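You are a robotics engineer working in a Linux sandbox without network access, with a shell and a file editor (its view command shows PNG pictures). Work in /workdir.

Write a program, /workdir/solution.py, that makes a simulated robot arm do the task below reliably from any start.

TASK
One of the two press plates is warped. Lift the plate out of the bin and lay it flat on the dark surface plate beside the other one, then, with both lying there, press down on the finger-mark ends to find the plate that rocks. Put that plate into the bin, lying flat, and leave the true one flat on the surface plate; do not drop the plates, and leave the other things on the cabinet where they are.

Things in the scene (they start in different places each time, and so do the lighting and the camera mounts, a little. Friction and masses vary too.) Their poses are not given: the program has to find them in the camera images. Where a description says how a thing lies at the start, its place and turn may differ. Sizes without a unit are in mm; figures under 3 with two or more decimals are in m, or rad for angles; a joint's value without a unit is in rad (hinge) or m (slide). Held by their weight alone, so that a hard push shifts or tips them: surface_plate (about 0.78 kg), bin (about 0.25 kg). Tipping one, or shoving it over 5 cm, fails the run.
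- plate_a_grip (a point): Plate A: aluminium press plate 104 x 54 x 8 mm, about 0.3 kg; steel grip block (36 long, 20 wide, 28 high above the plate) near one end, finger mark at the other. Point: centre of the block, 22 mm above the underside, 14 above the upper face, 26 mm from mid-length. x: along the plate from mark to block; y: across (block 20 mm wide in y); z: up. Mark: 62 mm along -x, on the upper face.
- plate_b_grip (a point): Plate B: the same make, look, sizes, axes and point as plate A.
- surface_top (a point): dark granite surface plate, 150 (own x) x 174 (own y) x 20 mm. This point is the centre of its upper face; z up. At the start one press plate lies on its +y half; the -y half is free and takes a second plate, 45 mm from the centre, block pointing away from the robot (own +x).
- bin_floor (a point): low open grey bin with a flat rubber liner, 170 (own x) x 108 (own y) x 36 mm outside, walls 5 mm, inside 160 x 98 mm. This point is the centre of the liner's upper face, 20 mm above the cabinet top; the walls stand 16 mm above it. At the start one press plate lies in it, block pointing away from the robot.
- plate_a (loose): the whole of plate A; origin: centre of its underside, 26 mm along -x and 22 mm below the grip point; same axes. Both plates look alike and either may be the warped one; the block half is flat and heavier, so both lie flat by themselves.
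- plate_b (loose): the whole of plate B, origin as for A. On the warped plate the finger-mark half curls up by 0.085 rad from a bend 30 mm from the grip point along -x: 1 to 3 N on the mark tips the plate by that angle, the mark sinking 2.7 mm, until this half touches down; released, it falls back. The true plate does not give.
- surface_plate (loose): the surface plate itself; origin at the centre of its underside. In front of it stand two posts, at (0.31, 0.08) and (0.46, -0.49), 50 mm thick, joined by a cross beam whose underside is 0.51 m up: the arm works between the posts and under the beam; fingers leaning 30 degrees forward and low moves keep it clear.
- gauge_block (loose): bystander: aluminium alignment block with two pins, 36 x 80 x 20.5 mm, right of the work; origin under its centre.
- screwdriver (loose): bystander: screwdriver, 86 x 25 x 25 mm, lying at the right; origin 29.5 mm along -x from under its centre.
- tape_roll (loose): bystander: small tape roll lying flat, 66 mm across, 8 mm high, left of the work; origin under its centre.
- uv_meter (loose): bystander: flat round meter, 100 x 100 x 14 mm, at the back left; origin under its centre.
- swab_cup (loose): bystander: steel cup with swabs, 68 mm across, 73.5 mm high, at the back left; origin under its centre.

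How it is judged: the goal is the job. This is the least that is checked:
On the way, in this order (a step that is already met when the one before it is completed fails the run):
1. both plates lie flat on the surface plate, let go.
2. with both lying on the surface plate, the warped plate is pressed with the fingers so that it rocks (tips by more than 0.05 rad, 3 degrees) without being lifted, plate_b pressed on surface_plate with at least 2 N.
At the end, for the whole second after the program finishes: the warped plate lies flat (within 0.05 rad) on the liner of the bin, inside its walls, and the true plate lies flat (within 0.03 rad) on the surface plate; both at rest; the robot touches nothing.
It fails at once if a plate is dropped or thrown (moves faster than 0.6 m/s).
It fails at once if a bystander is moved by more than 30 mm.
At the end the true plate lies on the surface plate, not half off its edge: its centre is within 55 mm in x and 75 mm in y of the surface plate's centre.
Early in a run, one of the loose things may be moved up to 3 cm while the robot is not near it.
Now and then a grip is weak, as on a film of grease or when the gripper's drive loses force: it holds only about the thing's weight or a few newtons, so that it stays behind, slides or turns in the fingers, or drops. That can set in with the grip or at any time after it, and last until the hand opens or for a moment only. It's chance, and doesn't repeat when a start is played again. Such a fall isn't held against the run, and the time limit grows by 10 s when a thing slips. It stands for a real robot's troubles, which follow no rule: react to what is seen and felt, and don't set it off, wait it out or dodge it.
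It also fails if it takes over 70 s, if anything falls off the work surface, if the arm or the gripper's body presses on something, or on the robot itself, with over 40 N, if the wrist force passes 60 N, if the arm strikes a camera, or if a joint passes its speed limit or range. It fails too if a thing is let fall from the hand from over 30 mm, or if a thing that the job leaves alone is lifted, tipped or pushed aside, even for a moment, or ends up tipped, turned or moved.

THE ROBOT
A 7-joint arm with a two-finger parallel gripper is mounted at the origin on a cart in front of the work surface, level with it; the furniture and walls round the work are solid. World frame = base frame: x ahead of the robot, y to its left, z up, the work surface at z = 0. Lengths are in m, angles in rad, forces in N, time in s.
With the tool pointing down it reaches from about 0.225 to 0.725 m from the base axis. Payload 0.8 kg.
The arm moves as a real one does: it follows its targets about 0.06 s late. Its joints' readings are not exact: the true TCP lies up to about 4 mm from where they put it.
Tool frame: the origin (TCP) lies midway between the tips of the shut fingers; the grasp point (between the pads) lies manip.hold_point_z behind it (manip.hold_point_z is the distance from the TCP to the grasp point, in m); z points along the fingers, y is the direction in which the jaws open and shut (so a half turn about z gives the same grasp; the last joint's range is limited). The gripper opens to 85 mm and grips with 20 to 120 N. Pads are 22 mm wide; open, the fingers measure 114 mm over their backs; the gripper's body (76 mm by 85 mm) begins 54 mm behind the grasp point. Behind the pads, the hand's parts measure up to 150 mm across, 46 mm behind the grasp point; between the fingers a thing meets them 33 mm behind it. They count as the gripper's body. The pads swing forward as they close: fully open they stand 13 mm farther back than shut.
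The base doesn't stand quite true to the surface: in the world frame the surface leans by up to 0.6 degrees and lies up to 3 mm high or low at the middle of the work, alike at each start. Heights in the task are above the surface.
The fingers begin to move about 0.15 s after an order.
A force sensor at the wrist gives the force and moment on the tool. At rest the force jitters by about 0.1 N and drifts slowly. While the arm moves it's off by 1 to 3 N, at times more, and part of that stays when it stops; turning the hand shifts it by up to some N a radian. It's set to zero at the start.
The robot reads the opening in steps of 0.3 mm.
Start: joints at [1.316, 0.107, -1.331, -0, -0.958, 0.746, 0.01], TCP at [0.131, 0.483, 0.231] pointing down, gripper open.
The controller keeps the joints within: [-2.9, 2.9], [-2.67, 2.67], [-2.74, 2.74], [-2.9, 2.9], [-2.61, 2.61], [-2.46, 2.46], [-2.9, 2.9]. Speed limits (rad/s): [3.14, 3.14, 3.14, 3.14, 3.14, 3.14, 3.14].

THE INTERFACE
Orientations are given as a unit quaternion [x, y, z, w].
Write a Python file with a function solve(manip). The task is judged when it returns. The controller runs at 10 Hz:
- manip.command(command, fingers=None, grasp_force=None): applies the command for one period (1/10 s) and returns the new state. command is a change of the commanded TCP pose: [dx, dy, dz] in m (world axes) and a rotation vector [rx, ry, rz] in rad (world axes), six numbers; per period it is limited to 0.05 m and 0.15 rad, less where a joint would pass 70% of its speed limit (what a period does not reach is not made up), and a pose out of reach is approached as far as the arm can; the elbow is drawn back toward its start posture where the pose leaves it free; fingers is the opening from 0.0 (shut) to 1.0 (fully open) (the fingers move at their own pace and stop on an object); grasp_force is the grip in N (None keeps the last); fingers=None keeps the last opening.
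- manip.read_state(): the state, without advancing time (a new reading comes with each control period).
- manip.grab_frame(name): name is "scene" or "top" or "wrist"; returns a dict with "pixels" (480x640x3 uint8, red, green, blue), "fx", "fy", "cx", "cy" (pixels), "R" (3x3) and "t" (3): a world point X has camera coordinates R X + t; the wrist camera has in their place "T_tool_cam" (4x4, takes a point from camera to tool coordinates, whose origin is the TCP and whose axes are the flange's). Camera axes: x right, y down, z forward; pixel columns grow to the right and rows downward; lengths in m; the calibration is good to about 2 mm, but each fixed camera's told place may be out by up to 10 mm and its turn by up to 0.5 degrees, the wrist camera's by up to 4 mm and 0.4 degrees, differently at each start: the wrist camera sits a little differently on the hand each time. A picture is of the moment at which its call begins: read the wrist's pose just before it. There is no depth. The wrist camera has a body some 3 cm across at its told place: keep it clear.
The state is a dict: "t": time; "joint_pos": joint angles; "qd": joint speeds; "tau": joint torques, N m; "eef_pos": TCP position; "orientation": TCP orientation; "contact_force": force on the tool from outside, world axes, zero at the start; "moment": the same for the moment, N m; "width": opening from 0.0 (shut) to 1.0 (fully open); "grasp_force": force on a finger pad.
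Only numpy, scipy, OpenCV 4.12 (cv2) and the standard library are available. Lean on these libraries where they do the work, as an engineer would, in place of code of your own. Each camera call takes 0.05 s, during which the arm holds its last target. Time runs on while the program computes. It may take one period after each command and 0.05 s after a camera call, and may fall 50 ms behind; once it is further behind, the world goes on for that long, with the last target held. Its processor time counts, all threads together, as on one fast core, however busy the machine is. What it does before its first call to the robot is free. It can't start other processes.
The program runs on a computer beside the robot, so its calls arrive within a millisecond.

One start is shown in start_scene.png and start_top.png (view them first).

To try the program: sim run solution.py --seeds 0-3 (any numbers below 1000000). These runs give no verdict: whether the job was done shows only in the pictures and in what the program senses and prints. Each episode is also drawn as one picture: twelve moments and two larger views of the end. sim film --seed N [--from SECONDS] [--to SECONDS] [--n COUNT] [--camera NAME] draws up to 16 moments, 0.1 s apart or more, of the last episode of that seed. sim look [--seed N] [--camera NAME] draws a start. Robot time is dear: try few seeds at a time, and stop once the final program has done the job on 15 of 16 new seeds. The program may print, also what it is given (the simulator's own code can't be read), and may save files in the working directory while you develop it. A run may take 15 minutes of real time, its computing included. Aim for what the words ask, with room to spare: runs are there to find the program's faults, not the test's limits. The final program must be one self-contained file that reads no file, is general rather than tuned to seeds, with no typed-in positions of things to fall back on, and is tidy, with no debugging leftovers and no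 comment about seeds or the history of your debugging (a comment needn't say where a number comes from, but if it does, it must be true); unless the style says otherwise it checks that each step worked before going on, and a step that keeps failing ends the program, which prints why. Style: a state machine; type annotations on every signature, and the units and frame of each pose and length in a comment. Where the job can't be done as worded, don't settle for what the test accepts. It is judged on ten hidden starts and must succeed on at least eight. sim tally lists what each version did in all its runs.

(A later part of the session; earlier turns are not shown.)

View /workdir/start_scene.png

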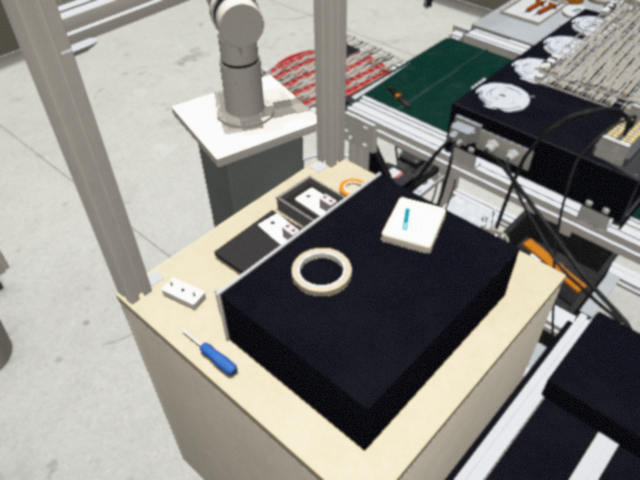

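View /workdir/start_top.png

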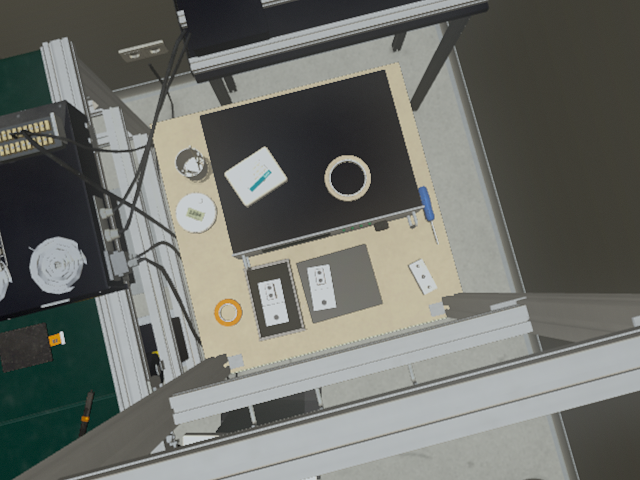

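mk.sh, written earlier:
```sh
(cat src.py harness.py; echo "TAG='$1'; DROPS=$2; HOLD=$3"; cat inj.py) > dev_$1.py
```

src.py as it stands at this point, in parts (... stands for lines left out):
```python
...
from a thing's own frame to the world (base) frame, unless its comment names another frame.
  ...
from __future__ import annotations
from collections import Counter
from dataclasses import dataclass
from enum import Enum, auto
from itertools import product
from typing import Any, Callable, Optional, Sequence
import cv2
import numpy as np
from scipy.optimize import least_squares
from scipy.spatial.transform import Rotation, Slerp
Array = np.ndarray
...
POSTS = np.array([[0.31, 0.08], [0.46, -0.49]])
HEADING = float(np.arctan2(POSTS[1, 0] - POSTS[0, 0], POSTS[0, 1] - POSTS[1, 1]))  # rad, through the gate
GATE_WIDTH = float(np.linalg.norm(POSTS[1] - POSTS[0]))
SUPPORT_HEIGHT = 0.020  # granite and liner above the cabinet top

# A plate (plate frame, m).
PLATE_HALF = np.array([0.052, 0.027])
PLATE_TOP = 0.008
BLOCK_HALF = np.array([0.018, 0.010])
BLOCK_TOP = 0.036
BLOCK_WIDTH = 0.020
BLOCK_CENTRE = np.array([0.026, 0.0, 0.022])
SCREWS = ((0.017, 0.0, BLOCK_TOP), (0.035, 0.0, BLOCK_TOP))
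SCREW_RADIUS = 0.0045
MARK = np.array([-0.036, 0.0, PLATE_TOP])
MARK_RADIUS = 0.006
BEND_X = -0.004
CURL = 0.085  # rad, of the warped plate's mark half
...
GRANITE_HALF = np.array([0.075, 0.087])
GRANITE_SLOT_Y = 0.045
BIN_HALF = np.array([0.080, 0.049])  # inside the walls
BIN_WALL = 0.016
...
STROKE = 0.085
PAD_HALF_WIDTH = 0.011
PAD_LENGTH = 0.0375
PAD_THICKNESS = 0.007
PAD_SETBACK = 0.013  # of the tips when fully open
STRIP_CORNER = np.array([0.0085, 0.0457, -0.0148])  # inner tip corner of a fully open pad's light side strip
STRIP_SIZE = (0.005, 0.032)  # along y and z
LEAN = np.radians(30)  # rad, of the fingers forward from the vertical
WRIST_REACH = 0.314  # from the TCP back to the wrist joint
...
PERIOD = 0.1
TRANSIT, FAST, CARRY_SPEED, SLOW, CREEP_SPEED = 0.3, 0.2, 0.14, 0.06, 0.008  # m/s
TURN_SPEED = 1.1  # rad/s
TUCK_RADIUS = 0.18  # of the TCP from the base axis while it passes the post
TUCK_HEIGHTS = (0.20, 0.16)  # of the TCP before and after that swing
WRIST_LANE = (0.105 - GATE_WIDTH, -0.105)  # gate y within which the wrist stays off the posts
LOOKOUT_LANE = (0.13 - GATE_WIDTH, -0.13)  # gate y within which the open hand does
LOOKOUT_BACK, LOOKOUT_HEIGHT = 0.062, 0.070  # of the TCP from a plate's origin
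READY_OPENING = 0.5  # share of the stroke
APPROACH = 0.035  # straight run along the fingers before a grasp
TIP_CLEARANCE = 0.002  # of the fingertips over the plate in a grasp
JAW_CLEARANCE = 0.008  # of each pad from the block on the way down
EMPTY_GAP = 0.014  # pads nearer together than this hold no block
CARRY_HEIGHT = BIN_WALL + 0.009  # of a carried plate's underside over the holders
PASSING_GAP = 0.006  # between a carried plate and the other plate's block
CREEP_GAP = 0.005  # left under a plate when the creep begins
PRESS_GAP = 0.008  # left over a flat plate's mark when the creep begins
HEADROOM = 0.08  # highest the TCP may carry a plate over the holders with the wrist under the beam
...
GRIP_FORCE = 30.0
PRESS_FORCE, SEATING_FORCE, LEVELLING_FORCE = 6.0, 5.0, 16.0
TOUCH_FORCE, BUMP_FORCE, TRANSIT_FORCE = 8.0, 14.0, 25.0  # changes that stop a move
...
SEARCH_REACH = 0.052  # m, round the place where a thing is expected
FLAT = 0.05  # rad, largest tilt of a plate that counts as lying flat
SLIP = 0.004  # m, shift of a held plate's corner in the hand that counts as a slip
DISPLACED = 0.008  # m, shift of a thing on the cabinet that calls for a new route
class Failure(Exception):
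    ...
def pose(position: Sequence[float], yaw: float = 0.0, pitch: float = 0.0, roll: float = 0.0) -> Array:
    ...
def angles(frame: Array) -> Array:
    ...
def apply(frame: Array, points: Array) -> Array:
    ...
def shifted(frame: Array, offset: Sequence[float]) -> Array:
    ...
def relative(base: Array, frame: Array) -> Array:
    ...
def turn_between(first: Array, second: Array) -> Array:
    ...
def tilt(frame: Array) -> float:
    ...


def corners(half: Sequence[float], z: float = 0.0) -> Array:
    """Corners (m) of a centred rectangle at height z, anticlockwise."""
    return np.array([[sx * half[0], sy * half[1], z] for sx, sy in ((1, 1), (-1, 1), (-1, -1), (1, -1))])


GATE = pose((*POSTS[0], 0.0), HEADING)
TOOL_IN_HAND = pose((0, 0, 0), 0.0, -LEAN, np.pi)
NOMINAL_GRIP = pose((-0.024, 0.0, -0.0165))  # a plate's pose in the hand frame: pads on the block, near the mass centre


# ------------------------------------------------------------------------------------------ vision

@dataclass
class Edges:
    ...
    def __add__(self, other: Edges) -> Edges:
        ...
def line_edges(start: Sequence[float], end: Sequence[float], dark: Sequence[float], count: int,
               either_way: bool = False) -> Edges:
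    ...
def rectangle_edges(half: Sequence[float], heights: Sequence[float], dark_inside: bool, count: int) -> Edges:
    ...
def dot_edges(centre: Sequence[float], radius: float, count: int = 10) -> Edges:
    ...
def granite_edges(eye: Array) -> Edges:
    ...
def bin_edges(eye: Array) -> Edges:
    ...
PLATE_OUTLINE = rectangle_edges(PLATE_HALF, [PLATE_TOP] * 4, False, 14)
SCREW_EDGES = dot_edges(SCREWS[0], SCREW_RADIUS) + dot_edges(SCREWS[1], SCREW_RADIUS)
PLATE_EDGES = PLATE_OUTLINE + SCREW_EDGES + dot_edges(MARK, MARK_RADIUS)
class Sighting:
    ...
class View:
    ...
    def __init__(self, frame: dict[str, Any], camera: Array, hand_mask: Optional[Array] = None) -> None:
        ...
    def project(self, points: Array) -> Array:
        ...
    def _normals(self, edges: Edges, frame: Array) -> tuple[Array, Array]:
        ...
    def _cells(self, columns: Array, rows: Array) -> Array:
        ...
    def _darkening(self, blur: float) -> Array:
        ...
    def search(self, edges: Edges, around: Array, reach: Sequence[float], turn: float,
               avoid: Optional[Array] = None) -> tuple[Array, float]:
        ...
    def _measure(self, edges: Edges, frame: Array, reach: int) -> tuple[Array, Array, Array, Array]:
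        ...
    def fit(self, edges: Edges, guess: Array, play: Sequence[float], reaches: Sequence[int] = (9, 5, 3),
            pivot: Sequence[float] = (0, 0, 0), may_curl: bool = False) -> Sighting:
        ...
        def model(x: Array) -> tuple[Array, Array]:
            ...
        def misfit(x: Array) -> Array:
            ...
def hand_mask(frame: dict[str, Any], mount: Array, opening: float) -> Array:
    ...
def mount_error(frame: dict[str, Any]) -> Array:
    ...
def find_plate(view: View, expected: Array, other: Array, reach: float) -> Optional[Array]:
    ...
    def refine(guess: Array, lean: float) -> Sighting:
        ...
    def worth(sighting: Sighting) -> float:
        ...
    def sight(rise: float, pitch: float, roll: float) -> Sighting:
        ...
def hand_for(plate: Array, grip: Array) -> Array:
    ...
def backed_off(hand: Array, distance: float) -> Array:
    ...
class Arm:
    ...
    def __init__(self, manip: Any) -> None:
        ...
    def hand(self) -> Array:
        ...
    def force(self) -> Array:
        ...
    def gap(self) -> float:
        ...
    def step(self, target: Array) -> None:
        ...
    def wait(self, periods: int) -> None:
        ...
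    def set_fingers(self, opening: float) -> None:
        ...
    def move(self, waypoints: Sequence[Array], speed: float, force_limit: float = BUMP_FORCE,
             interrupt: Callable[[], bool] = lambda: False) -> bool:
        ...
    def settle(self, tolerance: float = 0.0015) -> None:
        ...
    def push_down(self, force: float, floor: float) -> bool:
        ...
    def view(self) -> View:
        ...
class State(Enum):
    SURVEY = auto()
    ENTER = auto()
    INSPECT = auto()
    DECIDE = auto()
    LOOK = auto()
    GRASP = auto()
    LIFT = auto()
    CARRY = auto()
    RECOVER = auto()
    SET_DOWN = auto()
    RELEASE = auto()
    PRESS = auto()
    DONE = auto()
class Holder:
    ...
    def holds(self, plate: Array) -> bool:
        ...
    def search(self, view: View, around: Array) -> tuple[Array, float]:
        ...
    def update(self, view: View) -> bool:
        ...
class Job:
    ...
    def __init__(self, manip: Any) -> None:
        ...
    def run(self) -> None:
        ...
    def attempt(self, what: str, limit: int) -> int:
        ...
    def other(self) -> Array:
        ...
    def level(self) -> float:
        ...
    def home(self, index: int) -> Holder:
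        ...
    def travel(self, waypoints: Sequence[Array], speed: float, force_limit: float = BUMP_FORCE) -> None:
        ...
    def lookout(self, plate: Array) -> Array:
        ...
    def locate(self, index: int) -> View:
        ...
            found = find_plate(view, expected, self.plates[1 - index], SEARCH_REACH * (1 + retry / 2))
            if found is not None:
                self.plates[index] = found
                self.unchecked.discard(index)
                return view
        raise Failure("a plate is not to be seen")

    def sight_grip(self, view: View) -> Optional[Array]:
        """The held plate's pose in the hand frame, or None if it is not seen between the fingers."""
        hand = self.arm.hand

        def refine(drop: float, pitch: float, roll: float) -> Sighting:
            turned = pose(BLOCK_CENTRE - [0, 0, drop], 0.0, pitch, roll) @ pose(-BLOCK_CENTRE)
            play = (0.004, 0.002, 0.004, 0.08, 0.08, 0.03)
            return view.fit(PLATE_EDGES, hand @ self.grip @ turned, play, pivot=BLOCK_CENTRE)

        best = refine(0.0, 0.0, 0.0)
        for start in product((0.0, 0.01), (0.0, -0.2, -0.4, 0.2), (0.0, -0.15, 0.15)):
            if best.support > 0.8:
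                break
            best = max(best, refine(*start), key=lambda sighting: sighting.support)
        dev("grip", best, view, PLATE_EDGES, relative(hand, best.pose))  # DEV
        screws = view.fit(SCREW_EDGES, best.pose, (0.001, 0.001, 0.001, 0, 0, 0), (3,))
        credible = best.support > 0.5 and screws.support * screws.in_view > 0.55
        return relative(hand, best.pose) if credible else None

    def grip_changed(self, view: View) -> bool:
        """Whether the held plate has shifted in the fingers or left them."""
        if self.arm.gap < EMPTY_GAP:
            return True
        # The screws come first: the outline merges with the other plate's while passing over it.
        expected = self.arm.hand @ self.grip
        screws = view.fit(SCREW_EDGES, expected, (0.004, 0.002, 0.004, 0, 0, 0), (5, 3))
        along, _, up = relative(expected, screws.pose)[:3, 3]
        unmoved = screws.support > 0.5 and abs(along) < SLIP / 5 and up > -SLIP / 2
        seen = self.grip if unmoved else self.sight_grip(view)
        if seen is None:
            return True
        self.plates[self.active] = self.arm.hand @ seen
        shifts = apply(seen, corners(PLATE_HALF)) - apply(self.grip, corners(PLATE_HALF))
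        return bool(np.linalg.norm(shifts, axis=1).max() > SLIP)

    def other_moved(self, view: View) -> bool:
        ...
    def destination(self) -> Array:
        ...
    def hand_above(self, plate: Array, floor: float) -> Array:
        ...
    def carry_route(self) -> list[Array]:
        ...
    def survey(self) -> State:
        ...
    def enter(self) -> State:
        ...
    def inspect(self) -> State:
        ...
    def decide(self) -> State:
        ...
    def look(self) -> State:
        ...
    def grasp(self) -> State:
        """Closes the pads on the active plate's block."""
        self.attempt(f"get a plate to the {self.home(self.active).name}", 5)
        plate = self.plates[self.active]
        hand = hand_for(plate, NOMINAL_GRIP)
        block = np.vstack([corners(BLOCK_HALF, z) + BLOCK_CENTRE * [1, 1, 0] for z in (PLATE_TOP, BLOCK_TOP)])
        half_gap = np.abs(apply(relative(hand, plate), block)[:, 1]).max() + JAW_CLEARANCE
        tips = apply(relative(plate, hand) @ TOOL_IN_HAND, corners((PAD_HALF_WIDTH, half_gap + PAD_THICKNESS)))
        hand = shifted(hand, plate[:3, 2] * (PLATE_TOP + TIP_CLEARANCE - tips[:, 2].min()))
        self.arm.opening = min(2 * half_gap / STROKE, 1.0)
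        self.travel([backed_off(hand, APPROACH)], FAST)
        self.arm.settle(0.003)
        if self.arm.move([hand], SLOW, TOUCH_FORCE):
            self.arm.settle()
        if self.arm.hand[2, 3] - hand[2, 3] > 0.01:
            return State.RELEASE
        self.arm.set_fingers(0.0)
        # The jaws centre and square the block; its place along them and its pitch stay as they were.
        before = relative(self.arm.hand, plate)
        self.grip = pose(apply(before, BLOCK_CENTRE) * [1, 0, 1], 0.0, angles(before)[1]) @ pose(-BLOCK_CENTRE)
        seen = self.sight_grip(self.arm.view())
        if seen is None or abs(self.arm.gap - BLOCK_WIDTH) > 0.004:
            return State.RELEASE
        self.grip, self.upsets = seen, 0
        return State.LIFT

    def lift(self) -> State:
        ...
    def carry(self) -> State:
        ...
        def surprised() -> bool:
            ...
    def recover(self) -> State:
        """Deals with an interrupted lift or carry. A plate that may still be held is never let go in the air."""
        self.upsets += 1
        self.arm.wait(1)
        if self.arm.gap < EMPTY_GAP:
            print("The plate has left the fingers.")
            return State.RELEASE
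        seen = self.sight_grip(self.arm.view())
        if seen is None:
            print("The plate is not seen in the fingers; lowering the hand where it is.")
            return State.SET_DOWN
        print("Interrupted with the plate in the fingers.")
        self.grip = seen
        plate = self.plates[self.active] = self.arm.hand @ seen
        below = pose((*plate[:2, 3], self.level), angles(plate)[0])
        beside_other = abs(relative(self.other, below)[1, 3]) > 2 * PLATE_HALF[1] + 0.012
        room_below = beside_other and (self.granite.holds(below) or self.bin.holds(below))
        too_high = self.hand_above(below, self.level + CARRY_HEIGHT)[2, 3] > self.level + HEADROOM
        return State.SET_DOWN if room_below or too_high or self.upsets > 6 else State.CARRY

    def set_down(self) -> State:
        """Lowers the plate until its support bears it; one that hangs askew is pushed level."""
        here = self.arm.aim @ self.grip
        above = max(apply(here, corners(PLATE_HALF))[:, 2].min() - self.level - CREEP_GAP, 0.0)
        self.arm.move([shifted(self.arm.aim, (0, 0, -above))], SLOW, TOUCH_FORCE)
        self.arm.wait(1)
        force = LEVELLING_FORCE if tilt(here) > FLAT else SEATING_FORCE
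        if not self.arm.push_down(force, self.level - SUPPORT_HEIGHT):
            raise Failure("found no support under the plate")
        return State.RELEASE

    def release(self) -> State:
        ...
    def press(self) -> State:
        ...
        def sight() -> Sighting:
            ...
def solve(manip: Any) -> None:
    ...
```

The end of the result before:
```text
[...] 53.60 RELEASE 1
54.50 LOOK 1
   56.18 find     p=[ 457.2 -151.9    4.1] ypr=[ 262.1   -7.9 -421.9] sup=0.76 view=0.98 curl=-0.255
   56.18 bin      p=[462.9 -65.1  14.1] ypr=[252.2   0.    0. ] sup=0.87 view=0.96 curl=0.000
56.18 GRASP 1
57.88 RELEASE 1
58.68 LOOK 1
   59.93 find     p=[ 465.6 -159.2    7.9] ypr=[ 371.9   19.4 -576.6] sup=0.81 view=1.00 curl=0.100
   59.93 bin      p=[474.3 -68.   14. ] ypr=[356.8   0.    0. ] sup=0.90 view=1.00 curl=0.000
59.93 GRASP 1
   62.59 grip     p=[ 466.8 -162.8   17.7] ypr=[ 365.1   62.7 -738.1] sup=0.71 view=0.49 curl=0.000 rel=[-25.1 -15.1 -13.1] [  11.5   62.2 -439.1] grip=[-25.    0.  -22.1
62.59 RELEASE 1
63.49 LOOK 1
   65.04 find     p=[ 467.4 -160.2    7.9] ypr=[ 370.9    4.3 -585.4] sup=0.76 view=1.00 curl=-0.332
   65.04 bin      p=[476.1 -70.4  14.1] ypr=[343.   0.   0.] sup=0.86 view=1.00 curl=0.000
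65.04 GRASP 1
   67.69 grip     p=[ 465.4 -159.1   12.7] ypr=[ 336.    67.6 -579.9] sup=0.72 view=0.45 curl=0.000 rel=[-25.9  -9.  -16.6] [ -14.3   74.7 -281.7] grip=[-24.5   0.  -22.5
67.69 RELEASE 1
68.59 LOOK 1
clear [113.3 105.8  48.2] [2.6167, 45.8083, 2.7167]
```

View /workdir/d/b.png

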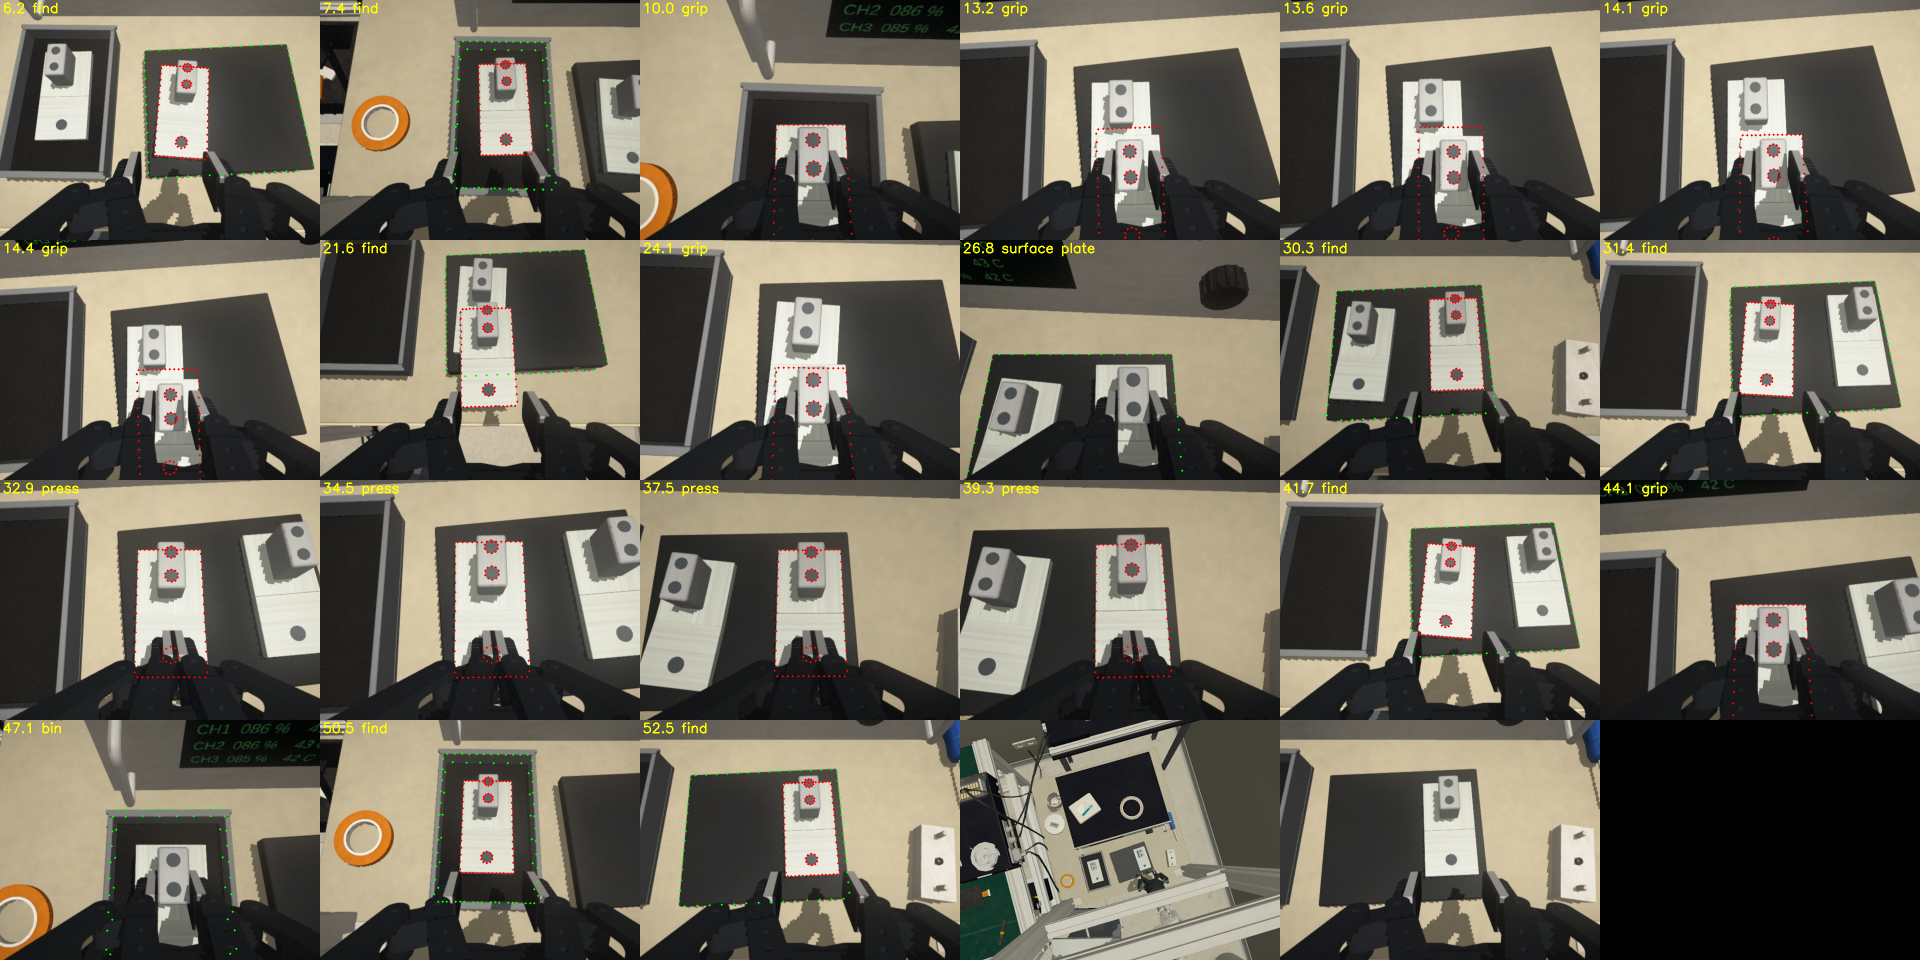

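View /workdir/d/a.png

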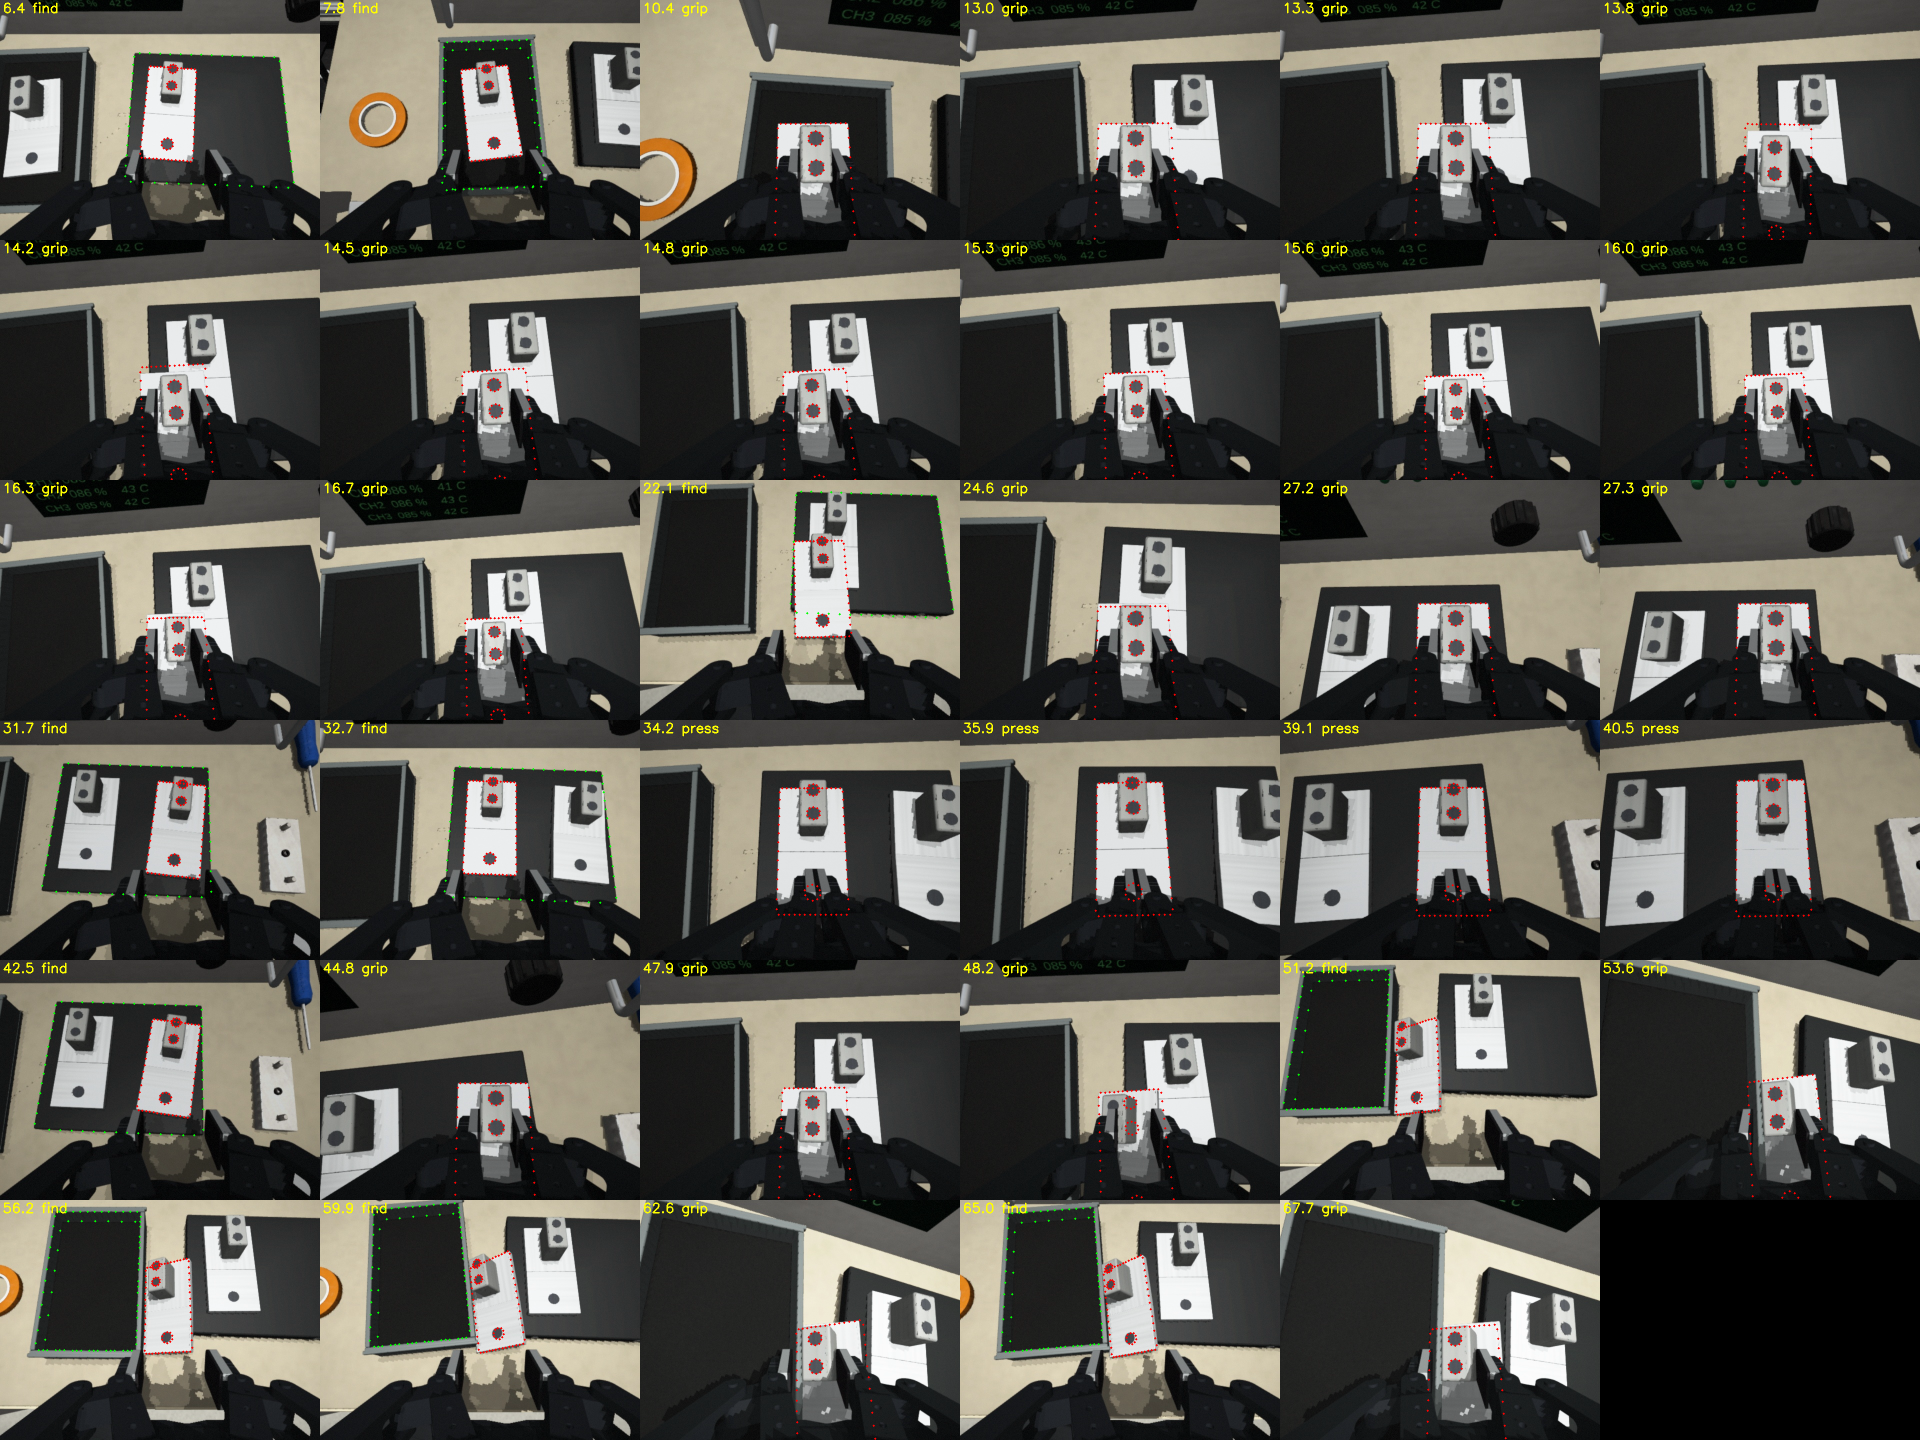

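```bash
cd /workdir; python3 - <<'E'
s=open('src.py').read()
def rep(a,b):
    global s
    assert s.count(a)==1,(a,s.count(a));s=s.replace(a,b)
def between(a,b,new):
    global s
    i=s.index(a);j=s.index(b,i);s=s[:i]+new+s[j:]
rep('''    def sight_grip(self, view: View) -> Optional[Array]:
        """The held plate's pose in the hand frame, or None if it is not seen between the fingers."""
        hand = self.arm.hand
''','''    def sight_grip(self, view: View, may_turn: bool = True) -> Optional[Array]:
        """The held plate's pose in the hand frame, or None if it is not seen between the fingers."""
        hand = self.arm.hand
        play = (0.004, 0.002, 0.004) + ((0.08, 0.08, 0.03) if may_turn else (0, 0, 0.01))
''')
rep("            play = (0.004, 0.002, 0.004, 0.08, 0.08, 0.03)\n","")
rep("            if best.support > 0.8:\n","            if best.support > 0.8 or not may_turn:\n")
rep('''        shifts = apply(seen, corners(PLATE_HALF)) - apply(self.grip, corners(PLATE_HALF))
        return bool(np.linalg.norm(shifts, axis=1).max() > SLIP)
''','''        return plate_shift(self.grip, seen) > SLIP
''')
rep('''

GATE = pose(''','''

def plate_shift(first: Array, second: Array) -> float:
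    """The farthest (m) that a corner of a plate moves between two poses."""
    outline = corners(PLATE_HALF)
    return float(np.linalg.norm(apply(second, outline) - apply(first, outline), axis=1).max())


GATE = pose(''')
rep('''        seen = self.sight_grip(self.arm.view())
        if seen is None or abs(self.arm.gap - BLOCK_WIDTH) > 0.004:
''','''        seen = self.sight_grip(self.arm.view(), may_turn=tilt(plate) > FLAT)
        if seen is None or not EMPTY_GAP < self.arm.gap < 2 * half_gap - JAW_CLEARANCE:
''')
rep("BLOCK_WIDTH = 0.020\n","")
between('''        print("Interrupted with''',"    def set_down(",'''        slip = plate_shift(self.grip, seen)
        if slip > SLIP / 2:
            print(f"The plate has shifted by {slip * 1000:.0f} mm in the fingers.")
        self.grip = seen
        plate = self.plates[self.active] = self.arm.hand @ seen
        below = pose((*plate[:2, 3], self.level), angles(plate)[0])
        beside_other = abs(relative(self.other, below)[1, 3]) > 2 * PLATE_HALF[1] + 0.012
        room_below = beside_other and (self.granite.holds(below) or self.bin.holds(below))
        too_high = self.hand_above(below, self.level + CARRY_HEIGHT)[2, 3] > self.level + HEADROOM
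        if (slip > SLIP / 2 and room_below) or too_high or self.upsets > 6:
            return State.SET_DOWN
        return State.CARRY

''')
open('src.py','w').write(s)
E
sh mk.sh C "(None,0.125)" 6; sim run dev_C.py --seeds 7; python3 show.py d/rC_158487.pkl | awk '$1>30'|cut -c1-170
```

View /workdir/d/a.png

```text
seed 7: ran (55.18 s, 0.93 s of it while the program computed)
  peaks (forces smoothed over 0.04 s; joint_speed as a share of its limit): {'wrist_N': 13.62, 'joint_speed': 0.41}
  printed:
    Pressed, the plate from the surface plate tips by -0.001 rad.
    Pressed, the plate from the bin tips by 0.082 rad.
    The plate that came from the bin is the warped one.
    inject drop at 0.125 34.4167
    The plate is not seen in the fingers; lowering the hand where it is.
    Done: the warped plate lies in the bin and the true one on the surface plate.
    d/rC_158487.pkl
seed 7 drawn, picture: /workdir/pics/film_33_7.png
1 run
   31.72 grip     p=[ 535.6 -292.5   14.5] ypr=[178.5  -0.   -0.4] sup=0.93 view=0.47 curl=0.000 rel=[-24.2   0.4 -13.4] [-0.2  0.3 -0. ] grip=[-24.3   0.  -15.2]
31.72 LIFT 1
32.77 CARRY 1
34.82 RECOVER 1
   35.19 grip     p=[ 452.  -160.1   40.9] ypr=[252.3 322.3 264.2] sup=0.24 view=0.43 curl=0.000 rel=[-30.5   3.7 -13.2] [ 62.6 325.3 266.7] grip=[-24.2   0.4 -13.4]
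35.19 SET_DOWN 1
37.09 RELEASE 1
38.19 LOOK 1
   39.41 find     p=[ 445.5 -118.3   -8.3] ypr=[188.5   6.6  -0.9] sup=0.90 view=0.91 curl=0.087
   39.41 bin      p=[460.8 -47.8  13.7] ypr=[180.8   0.    0. ] sup=0.55 view=0.96 curl=0.000
39.41 GRASP 1
41.01 RELEASE 1
41.91 LOOK 1
   43.03 find     p=[ 446.3 -120.7   -8.2] ypr=[229.1   5.   -4.7] sup=0.92 view=1.00 curl=0.055
   43.03 bin      p=[460.  -30.8  14.2] ypr=[172.8   0.    0. ] sup=0.85 view=0.99 curl=0.000
43.03 GRASP 1
   45.48 grip     p=[ 446.3 -120.6   -6.4] ypr=[228.5  -0.   -0.3] sup=0.95 view=0.47 curl=0.000 rel=[-24.3   0.4 -13.2] [-1.5  0.2 -0. ] grip=[-24.3   0.  -15.1]
45.48 LIFT 1
46.98 CARRY 1
   48.48 bin      p=[460.9 -29.2  16.5] ypr=[175.5   0.    0. ] sup=0.71 view=0.43 curl=0.000
48.48 SET_DOWN 1
50.08 RELEASE 1
51.08 LOOK 1
   52.13 find     p=[462.4 -32.5  13.8] ypr=[172.5   2.2  -6.6] sup=0.88 view=1.00 curl=0.106
   52.13 bin      p=[461.7 -30.8  15.8] ypr=[172.6   0.    0. ] sup=0.77 view=0.72 curl=0.000
52.13 LOOK 0
   53.78 find     p=[ 514.8 -205.6   14.2] ypr=[254.7   6.6  -4.7] sup=0.93 view=1.00 curl=-0.021
   53.78 surface  p=[ 523.7 -244.2   13.4] ypr=[222.4   0.    0. ] sup=1.00 view=0.71 curl=0.000
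clear [108.6  96.8  48.2] [50.9833, 48.4333, 2.7167]
```

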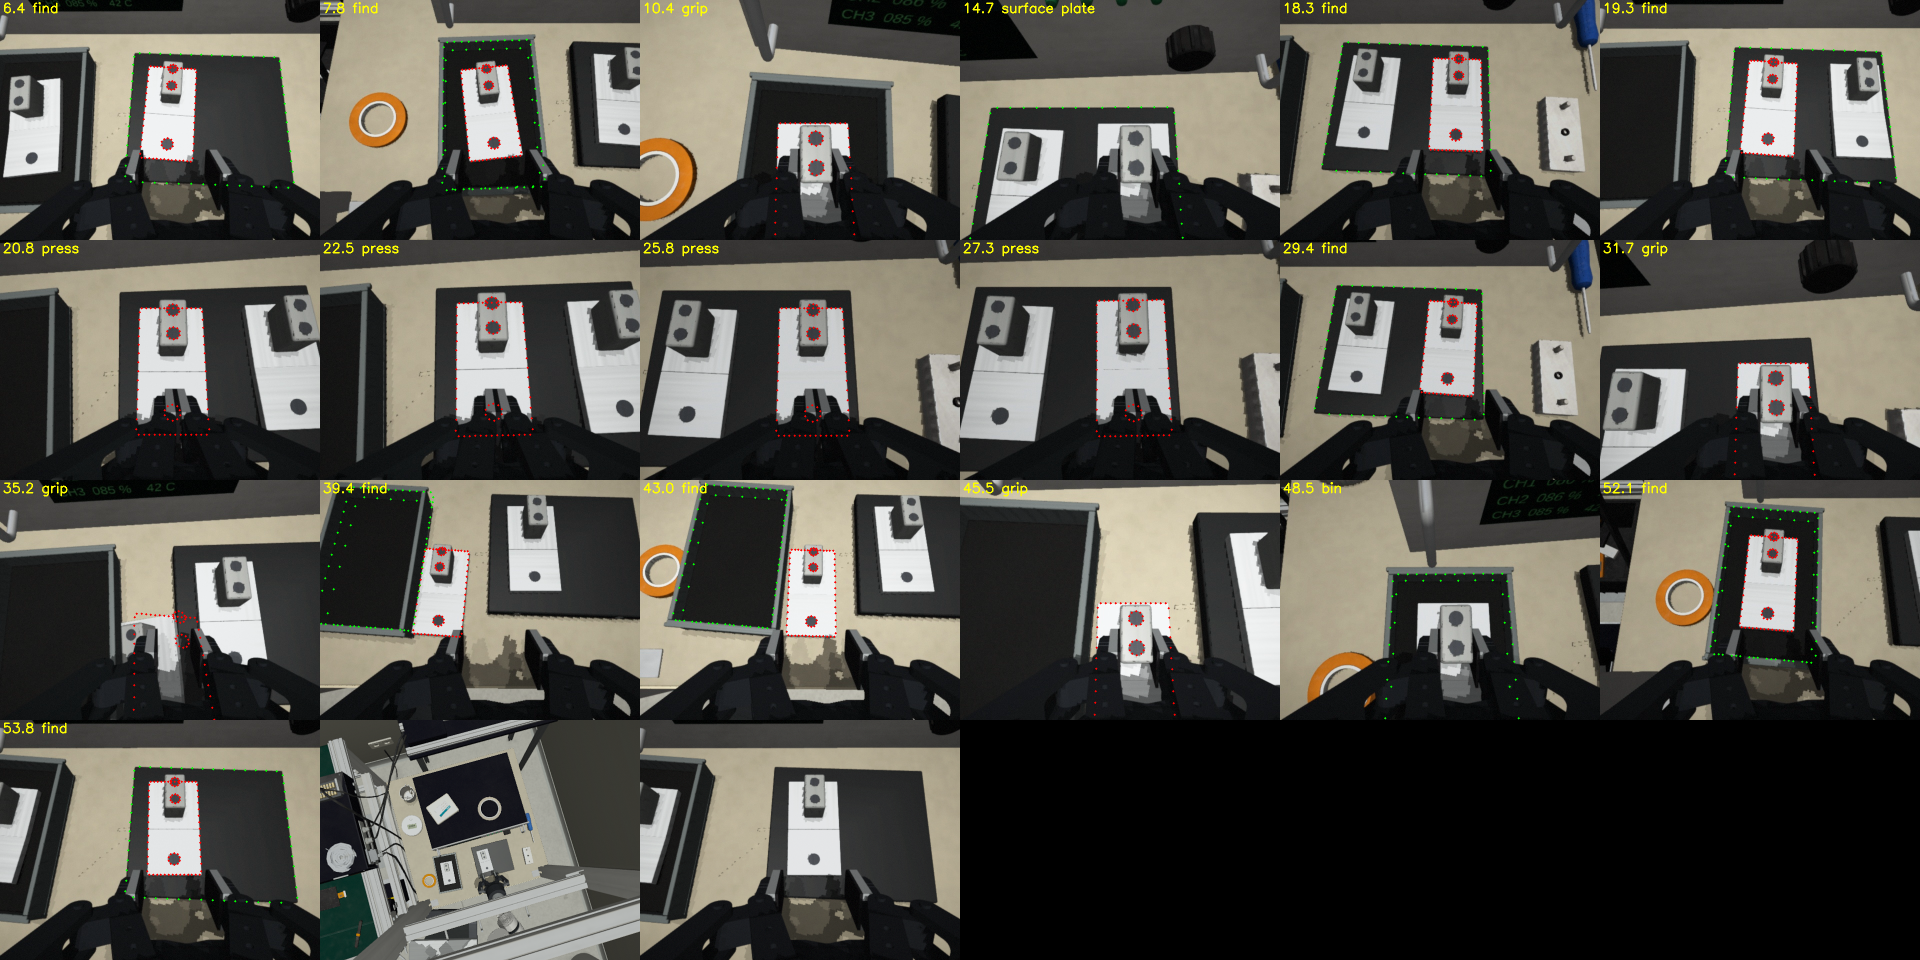

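```bash
cd /workdir; python3 - <<'E'
import pickle,numpy as np
np.set_printoptions(precision=1,suppress=True,linewidth=220)
for p,a,b in (('d/r_130914.pkl2',32.6,36.6),('d/rC_158487.pkl',34.3,35.8),('d/rC_158487.pkl',40.3,41.5)):
    for s in pickle.load(open(p,'rb'))['states']:
        if a<=s['t']<=b: print(f"{s['t']:.2f} {s['phase']:8}",s['eef_pos']*1000,(s['eef_pos']-s['aim'])*1000,s['contact_force'],round(s['width']*85,1),round(s['grasp_force'],1))
    print()
E
```

```text
32.64 GRASP    [ 507.1 -181.8   28.3] [ 0.  -0.  -0.8] [-5.6 -0.2 -1.6] 35.9 0.0
32.74 GRASP    [ 507.4 -182.1   28.5] [ 0.2 -0.4 -0.5] [-5.5 -0.7 -1.3] 30.0 0.0
32.84 GRASP    [ 507.3 -181.9   28.6] [ 0.1 -0.1 -0.5] [-5.4 -1.1 -3.8] 19.2 32.2
32.94 GRASP    [ 507.3 -181.9   28.5] [ 0.2 -0.1 -0.5] [-5.  -0.2 -1.7] 19.2 32.5
33.09 LIFT     [ 506.8 -181.5   28.7] [-0.3  0.2 -2.1] [-5.7 -1.3 -4.5] 19.2 32.2
33.24 LIFT     [ 506.3 -181.2   30.5] [-0.8  0.6 -3.7] [-5.3 -1.  -4.1] 19.2 31.0
33.39 LIFT     [ 505.6 -180.6   34.1] [-1.5  1.1 -5.2] [-5.5 -0.9 -5.5] 19.2 29.3
33.54 RECOVER  [ 507.4 -181.9   39.4] [ 0.3 -0.2  0.2] [-5.1 -0.8 -3.9] 19.2 30.2
33.69 SET_DOWN [ 506.4 -180.8   38.5] [-0.7  1.  -0.8] [-5.5  0.3 -4.6] 19.2 30.2
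33.79 SET_DOWN [ 507.  -181.3   39. ] [-0.2  0.4 -0.2] [-5.1 -0.6 -4.4] 19.2 30.2
33.89 SET_DOWN [ 506.2 -180.8   38.2] [-0.9  1.  -1. ] [-5.9 -0.4 -5.3] 19.2 30.2
33.99 SET_DOWN [ 507.3 -181.8   39.2] [ 0.2 -0.1 -0. ] [-4.7 -1.  -4.3] 19.2 30.2
34.09 SET_DOWN [ 506.9 -181.5   38.6] [-0.2  0.2  0.2] [-5.6 -0.3 -5. ] 19.2 30.2
34.19 SET_DOWN [ 507.5 -182.5   38.7] [ 0.4 -0.7  1.1] [-5.4 -0.8 -4.7] 19.2 30.2
34.29 SET_DOWN [ 507.5 -182.2   37.9] [ 0.4 -0.5  1. ] [-5.5 -0.5 -4.6] 19.2 30.2
34.39 SET_DOWN [ 507.3 -181.9   36.7] [ 0.2 -0.1  0.7] [-5.7 -0.6 -4.7] 19.2 30.2
34.49 SET_DOWN [ 507.1 -181.6   35.5] [-0.   0.1  0.2] [-5.6 -0.4 -4.6] 19.2 30.2
34.59 SET_DOWN [ 507.3 -181.6   34.9] [0.2 0.1 0.4] [-5.8 -0.3 -3.4] 19.2 30.3
34.69 SET_DOWN [ 508.  -182.1   34.8] [ 0.9 -0.3  1.2] [-6.1 -0.2 -1.5] 19.2 30.6
34.79 SET_DOWN [ 508.6 -182.3   34.8] [ 1.5 -0.6  1.9] [-6.9 -0.   1.9] 19.2 31.0
34.89 RELEASE  [ 508.9 -182.4   34.8] [ 1.8 -0.7  1.9] [-7.   0.2  3.8] 19.2 31.2
34.99 RELEASE  [ 508.6 -182.6   33.8] [ 1.5 -0.9  1. ] [-4.6 -1.2 -0.8] 25.1 0.0
35.09 RELEASE  [ 507.  -181.2   31.7] [-0.1  0.6 -1.1] [-5.4  0.1 -1.7] 39.9 0.0
35.19 RELEASE  [ 507.5 -182.1   32.3] [ 0.4 -0.3 -0.5] [-5.3 -0.8 -1.3] 42.4 0.0
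35.29 RELEASE  [ 506.9 -181.3   31.7] [-0.2  0.4 -1.1] [-5.7 -0.3 -1.9] 42.4 0.0
35.39 RELEASE  [ 506.  -181.4   33. ] [ 1.4  0.7 -4.3] [-4.8 -0.1 -2.5] 42.4 0.0
35.49 RELEASE  [ 501.7 -181.4   39. ] [ 2.1  1.5 -7. ] [-5.3 -0.6 -1.8] 42.4 0.0
35.59 RELEASE  [ 495.9 -182.9   50.8] [ 3.8  1.3 -8.5] [-5.6 -0.3 -1.9] 42.4 0.0
35.69 RELEASE  [ 490.9 -185.1   64.4] [ 3.9 -0.2 -3.7] [-4.7 -0.8 -0. ] 42.4 0.0
35.79 RELEASE  [ 486.7 -185.8   71.3] [ 2.2 -0.4 -1.2] [-5.3 -0.7 -0.8] 42.4 0.0
35.89 LOOK     [ 482.2 -185.8   73.1] [ 2.8  0.9 -0.5] [-5.5 -0.2 -0.9] 42.4 0.0
35.99 LOOK     [ 473.8 -187.4   73. ] [ 4.6  2.  -2.7] [-5.7 -0.3 -1.2] 42.4 0.0
36.09 LOOK     [ 461.3 -190.6   75.6] [ 7.4  2.7 -3.4] [-5.4 -0.1 -2.2] 42.4 0.0
36.19 LOOK     [ 445.9 -195.5   79.1] [ 7.3  1.8 -3.1] [-5.7 -0.5 -1.5] 42.4 0.0
36.29 LOOK     [ 432.7 -199.7   82. ] [ 4.3  0.2 -2.3] [-4.9 -0.6 -1.6] 42.4 0.0
36.39 LOOK     [ 424.9 -202.    83.9] [ 1.5 -0.7 -1.6] [-4.8 -2.  -1.3] 42.4 0.0
36.49 LOOK     [ 422.5 -202.3   84.6] [-0.8 -1.  -0.8] [-5.1 -1.2 -1.5] 42.4 0.0
36.59 LOOK     [ 422.7 -201.3   84.7] [-0.6 -0.1 -0.7] [-5.2 -0.7 -1.9] 42.4 0.0

34.37 CARRY    [ 486.2 -194.1   52.2] [ 1.4 -8.5 -0.5] [-1.6 -5.8 -4.2] 19.2 33.0
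34.52 CARRY    [ 483.6 -180.6   52.2] [ 1.3 -8.6 -0.6] [-1.4 -6.1 -4.2] 19.2 33.0
34.67 CARRY    [ 482.2 -166.2   53.2] [ 1.  -8.   0.5] [-0.5 -4.1 -3.3] 22.9 2.8
34.92 RECOVER  [ 482.6 -158.    54.2] [1.3 0.3 1.5] [-0.7 -1.7  0.5] 22.9 0.0
35.29 SET_DOWN [ 481.6 -158.6   52.2] [ 0.3 -0.4  1.1] [-1.4 -2.6  0.8] 22.9 0.0
35.39 SET_DOWN [ 481.  -158.4   49.3] [-0.3 -0.2  1.6] [-0.8 -2.7  0.6] 22.9 0.0
35.49 SET_DOWN [ 481.  -158.1   45. ] [-0.3  0.1  2.2] [-1.2 -2.6  0.6] 22.9 0.0
35.59 SET_DOWN [ 480.9 -158.1   39.6] [-0.4  0.2  1.9] [-1.1 -2.4  0.3] 22.9 0.0
35.69 SET_DOWN [ 482.2 -158.6   36.7] [ 0.9 -0.3  2.3] [-0.4 -3.1  1.1] 17.0 0.0
35.79 SET_DOWN [ 479.9 -157.6   31.8] [-1.4  0.7 -0.9] [-2.  -1.9 -0.4] 2.2 0.0

40.31 GRASP    [ 452.5 -116.2   37.3] [ 0.5  0.8 -0.1] [-1.3 -2.6  0.4] 35.9 0.0
40.41 GRASP    [ 452.1 -116.5   36.8] [ 0.1  0.5 -0.6] [-1.4 -2.8  0.3] 35.9 0.0
40.51 GRASP    [ 452.  -116.8   36.6] [ 0.   0.2 -0.7] [-1.3 -2.7  0.3] 35.9 0.0
40.61 GRASP    [ 452.5 -117.4   36.6] [-0.5 -0.6  0.9] [-1.5 -2.4  0.3] 35.9 0.0
40.71 GRASP    [ 453.6 -117.8   34.3] [-1.3 -1.4  2. ] [-1.5 -2.4  0.6] 35.9 0.0
40.81 GRASP    [ 455.1 -116.3   29. ] [-2.7 -0.4  1.7] [-1.1 -2.   0.4] 35.9 0.0
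40.91 GRASP    [ 459.7 -115.9   26. ] [-0.9 -0.6  3.8] [-4.5 -2.8 10.2] 35.9 5.0
41.01 GRASP    [ 462.8 -116.3   26. ] [ 3.2 -0.3  0. ] [-2.4 -1.5  9.3] 35.9 4.6
41.11 RELEASE  [ 462.4 -116.4   26.9] [ 2.7 -0.4  0.9] [-0.5 -2.1  2.8] 35.9 1.1
41.21 RELEASE  [ 461.9 -117.3   26.6] [ 2.3 -1.3  0.6] [-0.6 -3.8  2.2] 41.5 0.4
41.31 RELEASE  [ 461.1 -116.9   26.3] [ 1.5 -0.9  0.3] [-0.7 -3.3  2.5] 42.4 0.9
41.41 RELEASE  [ 460.8 -116.6   26.2] [ 1.1 -0.7  0.2] [-0.7 -3.2  2.7] 42.4 1.1
```

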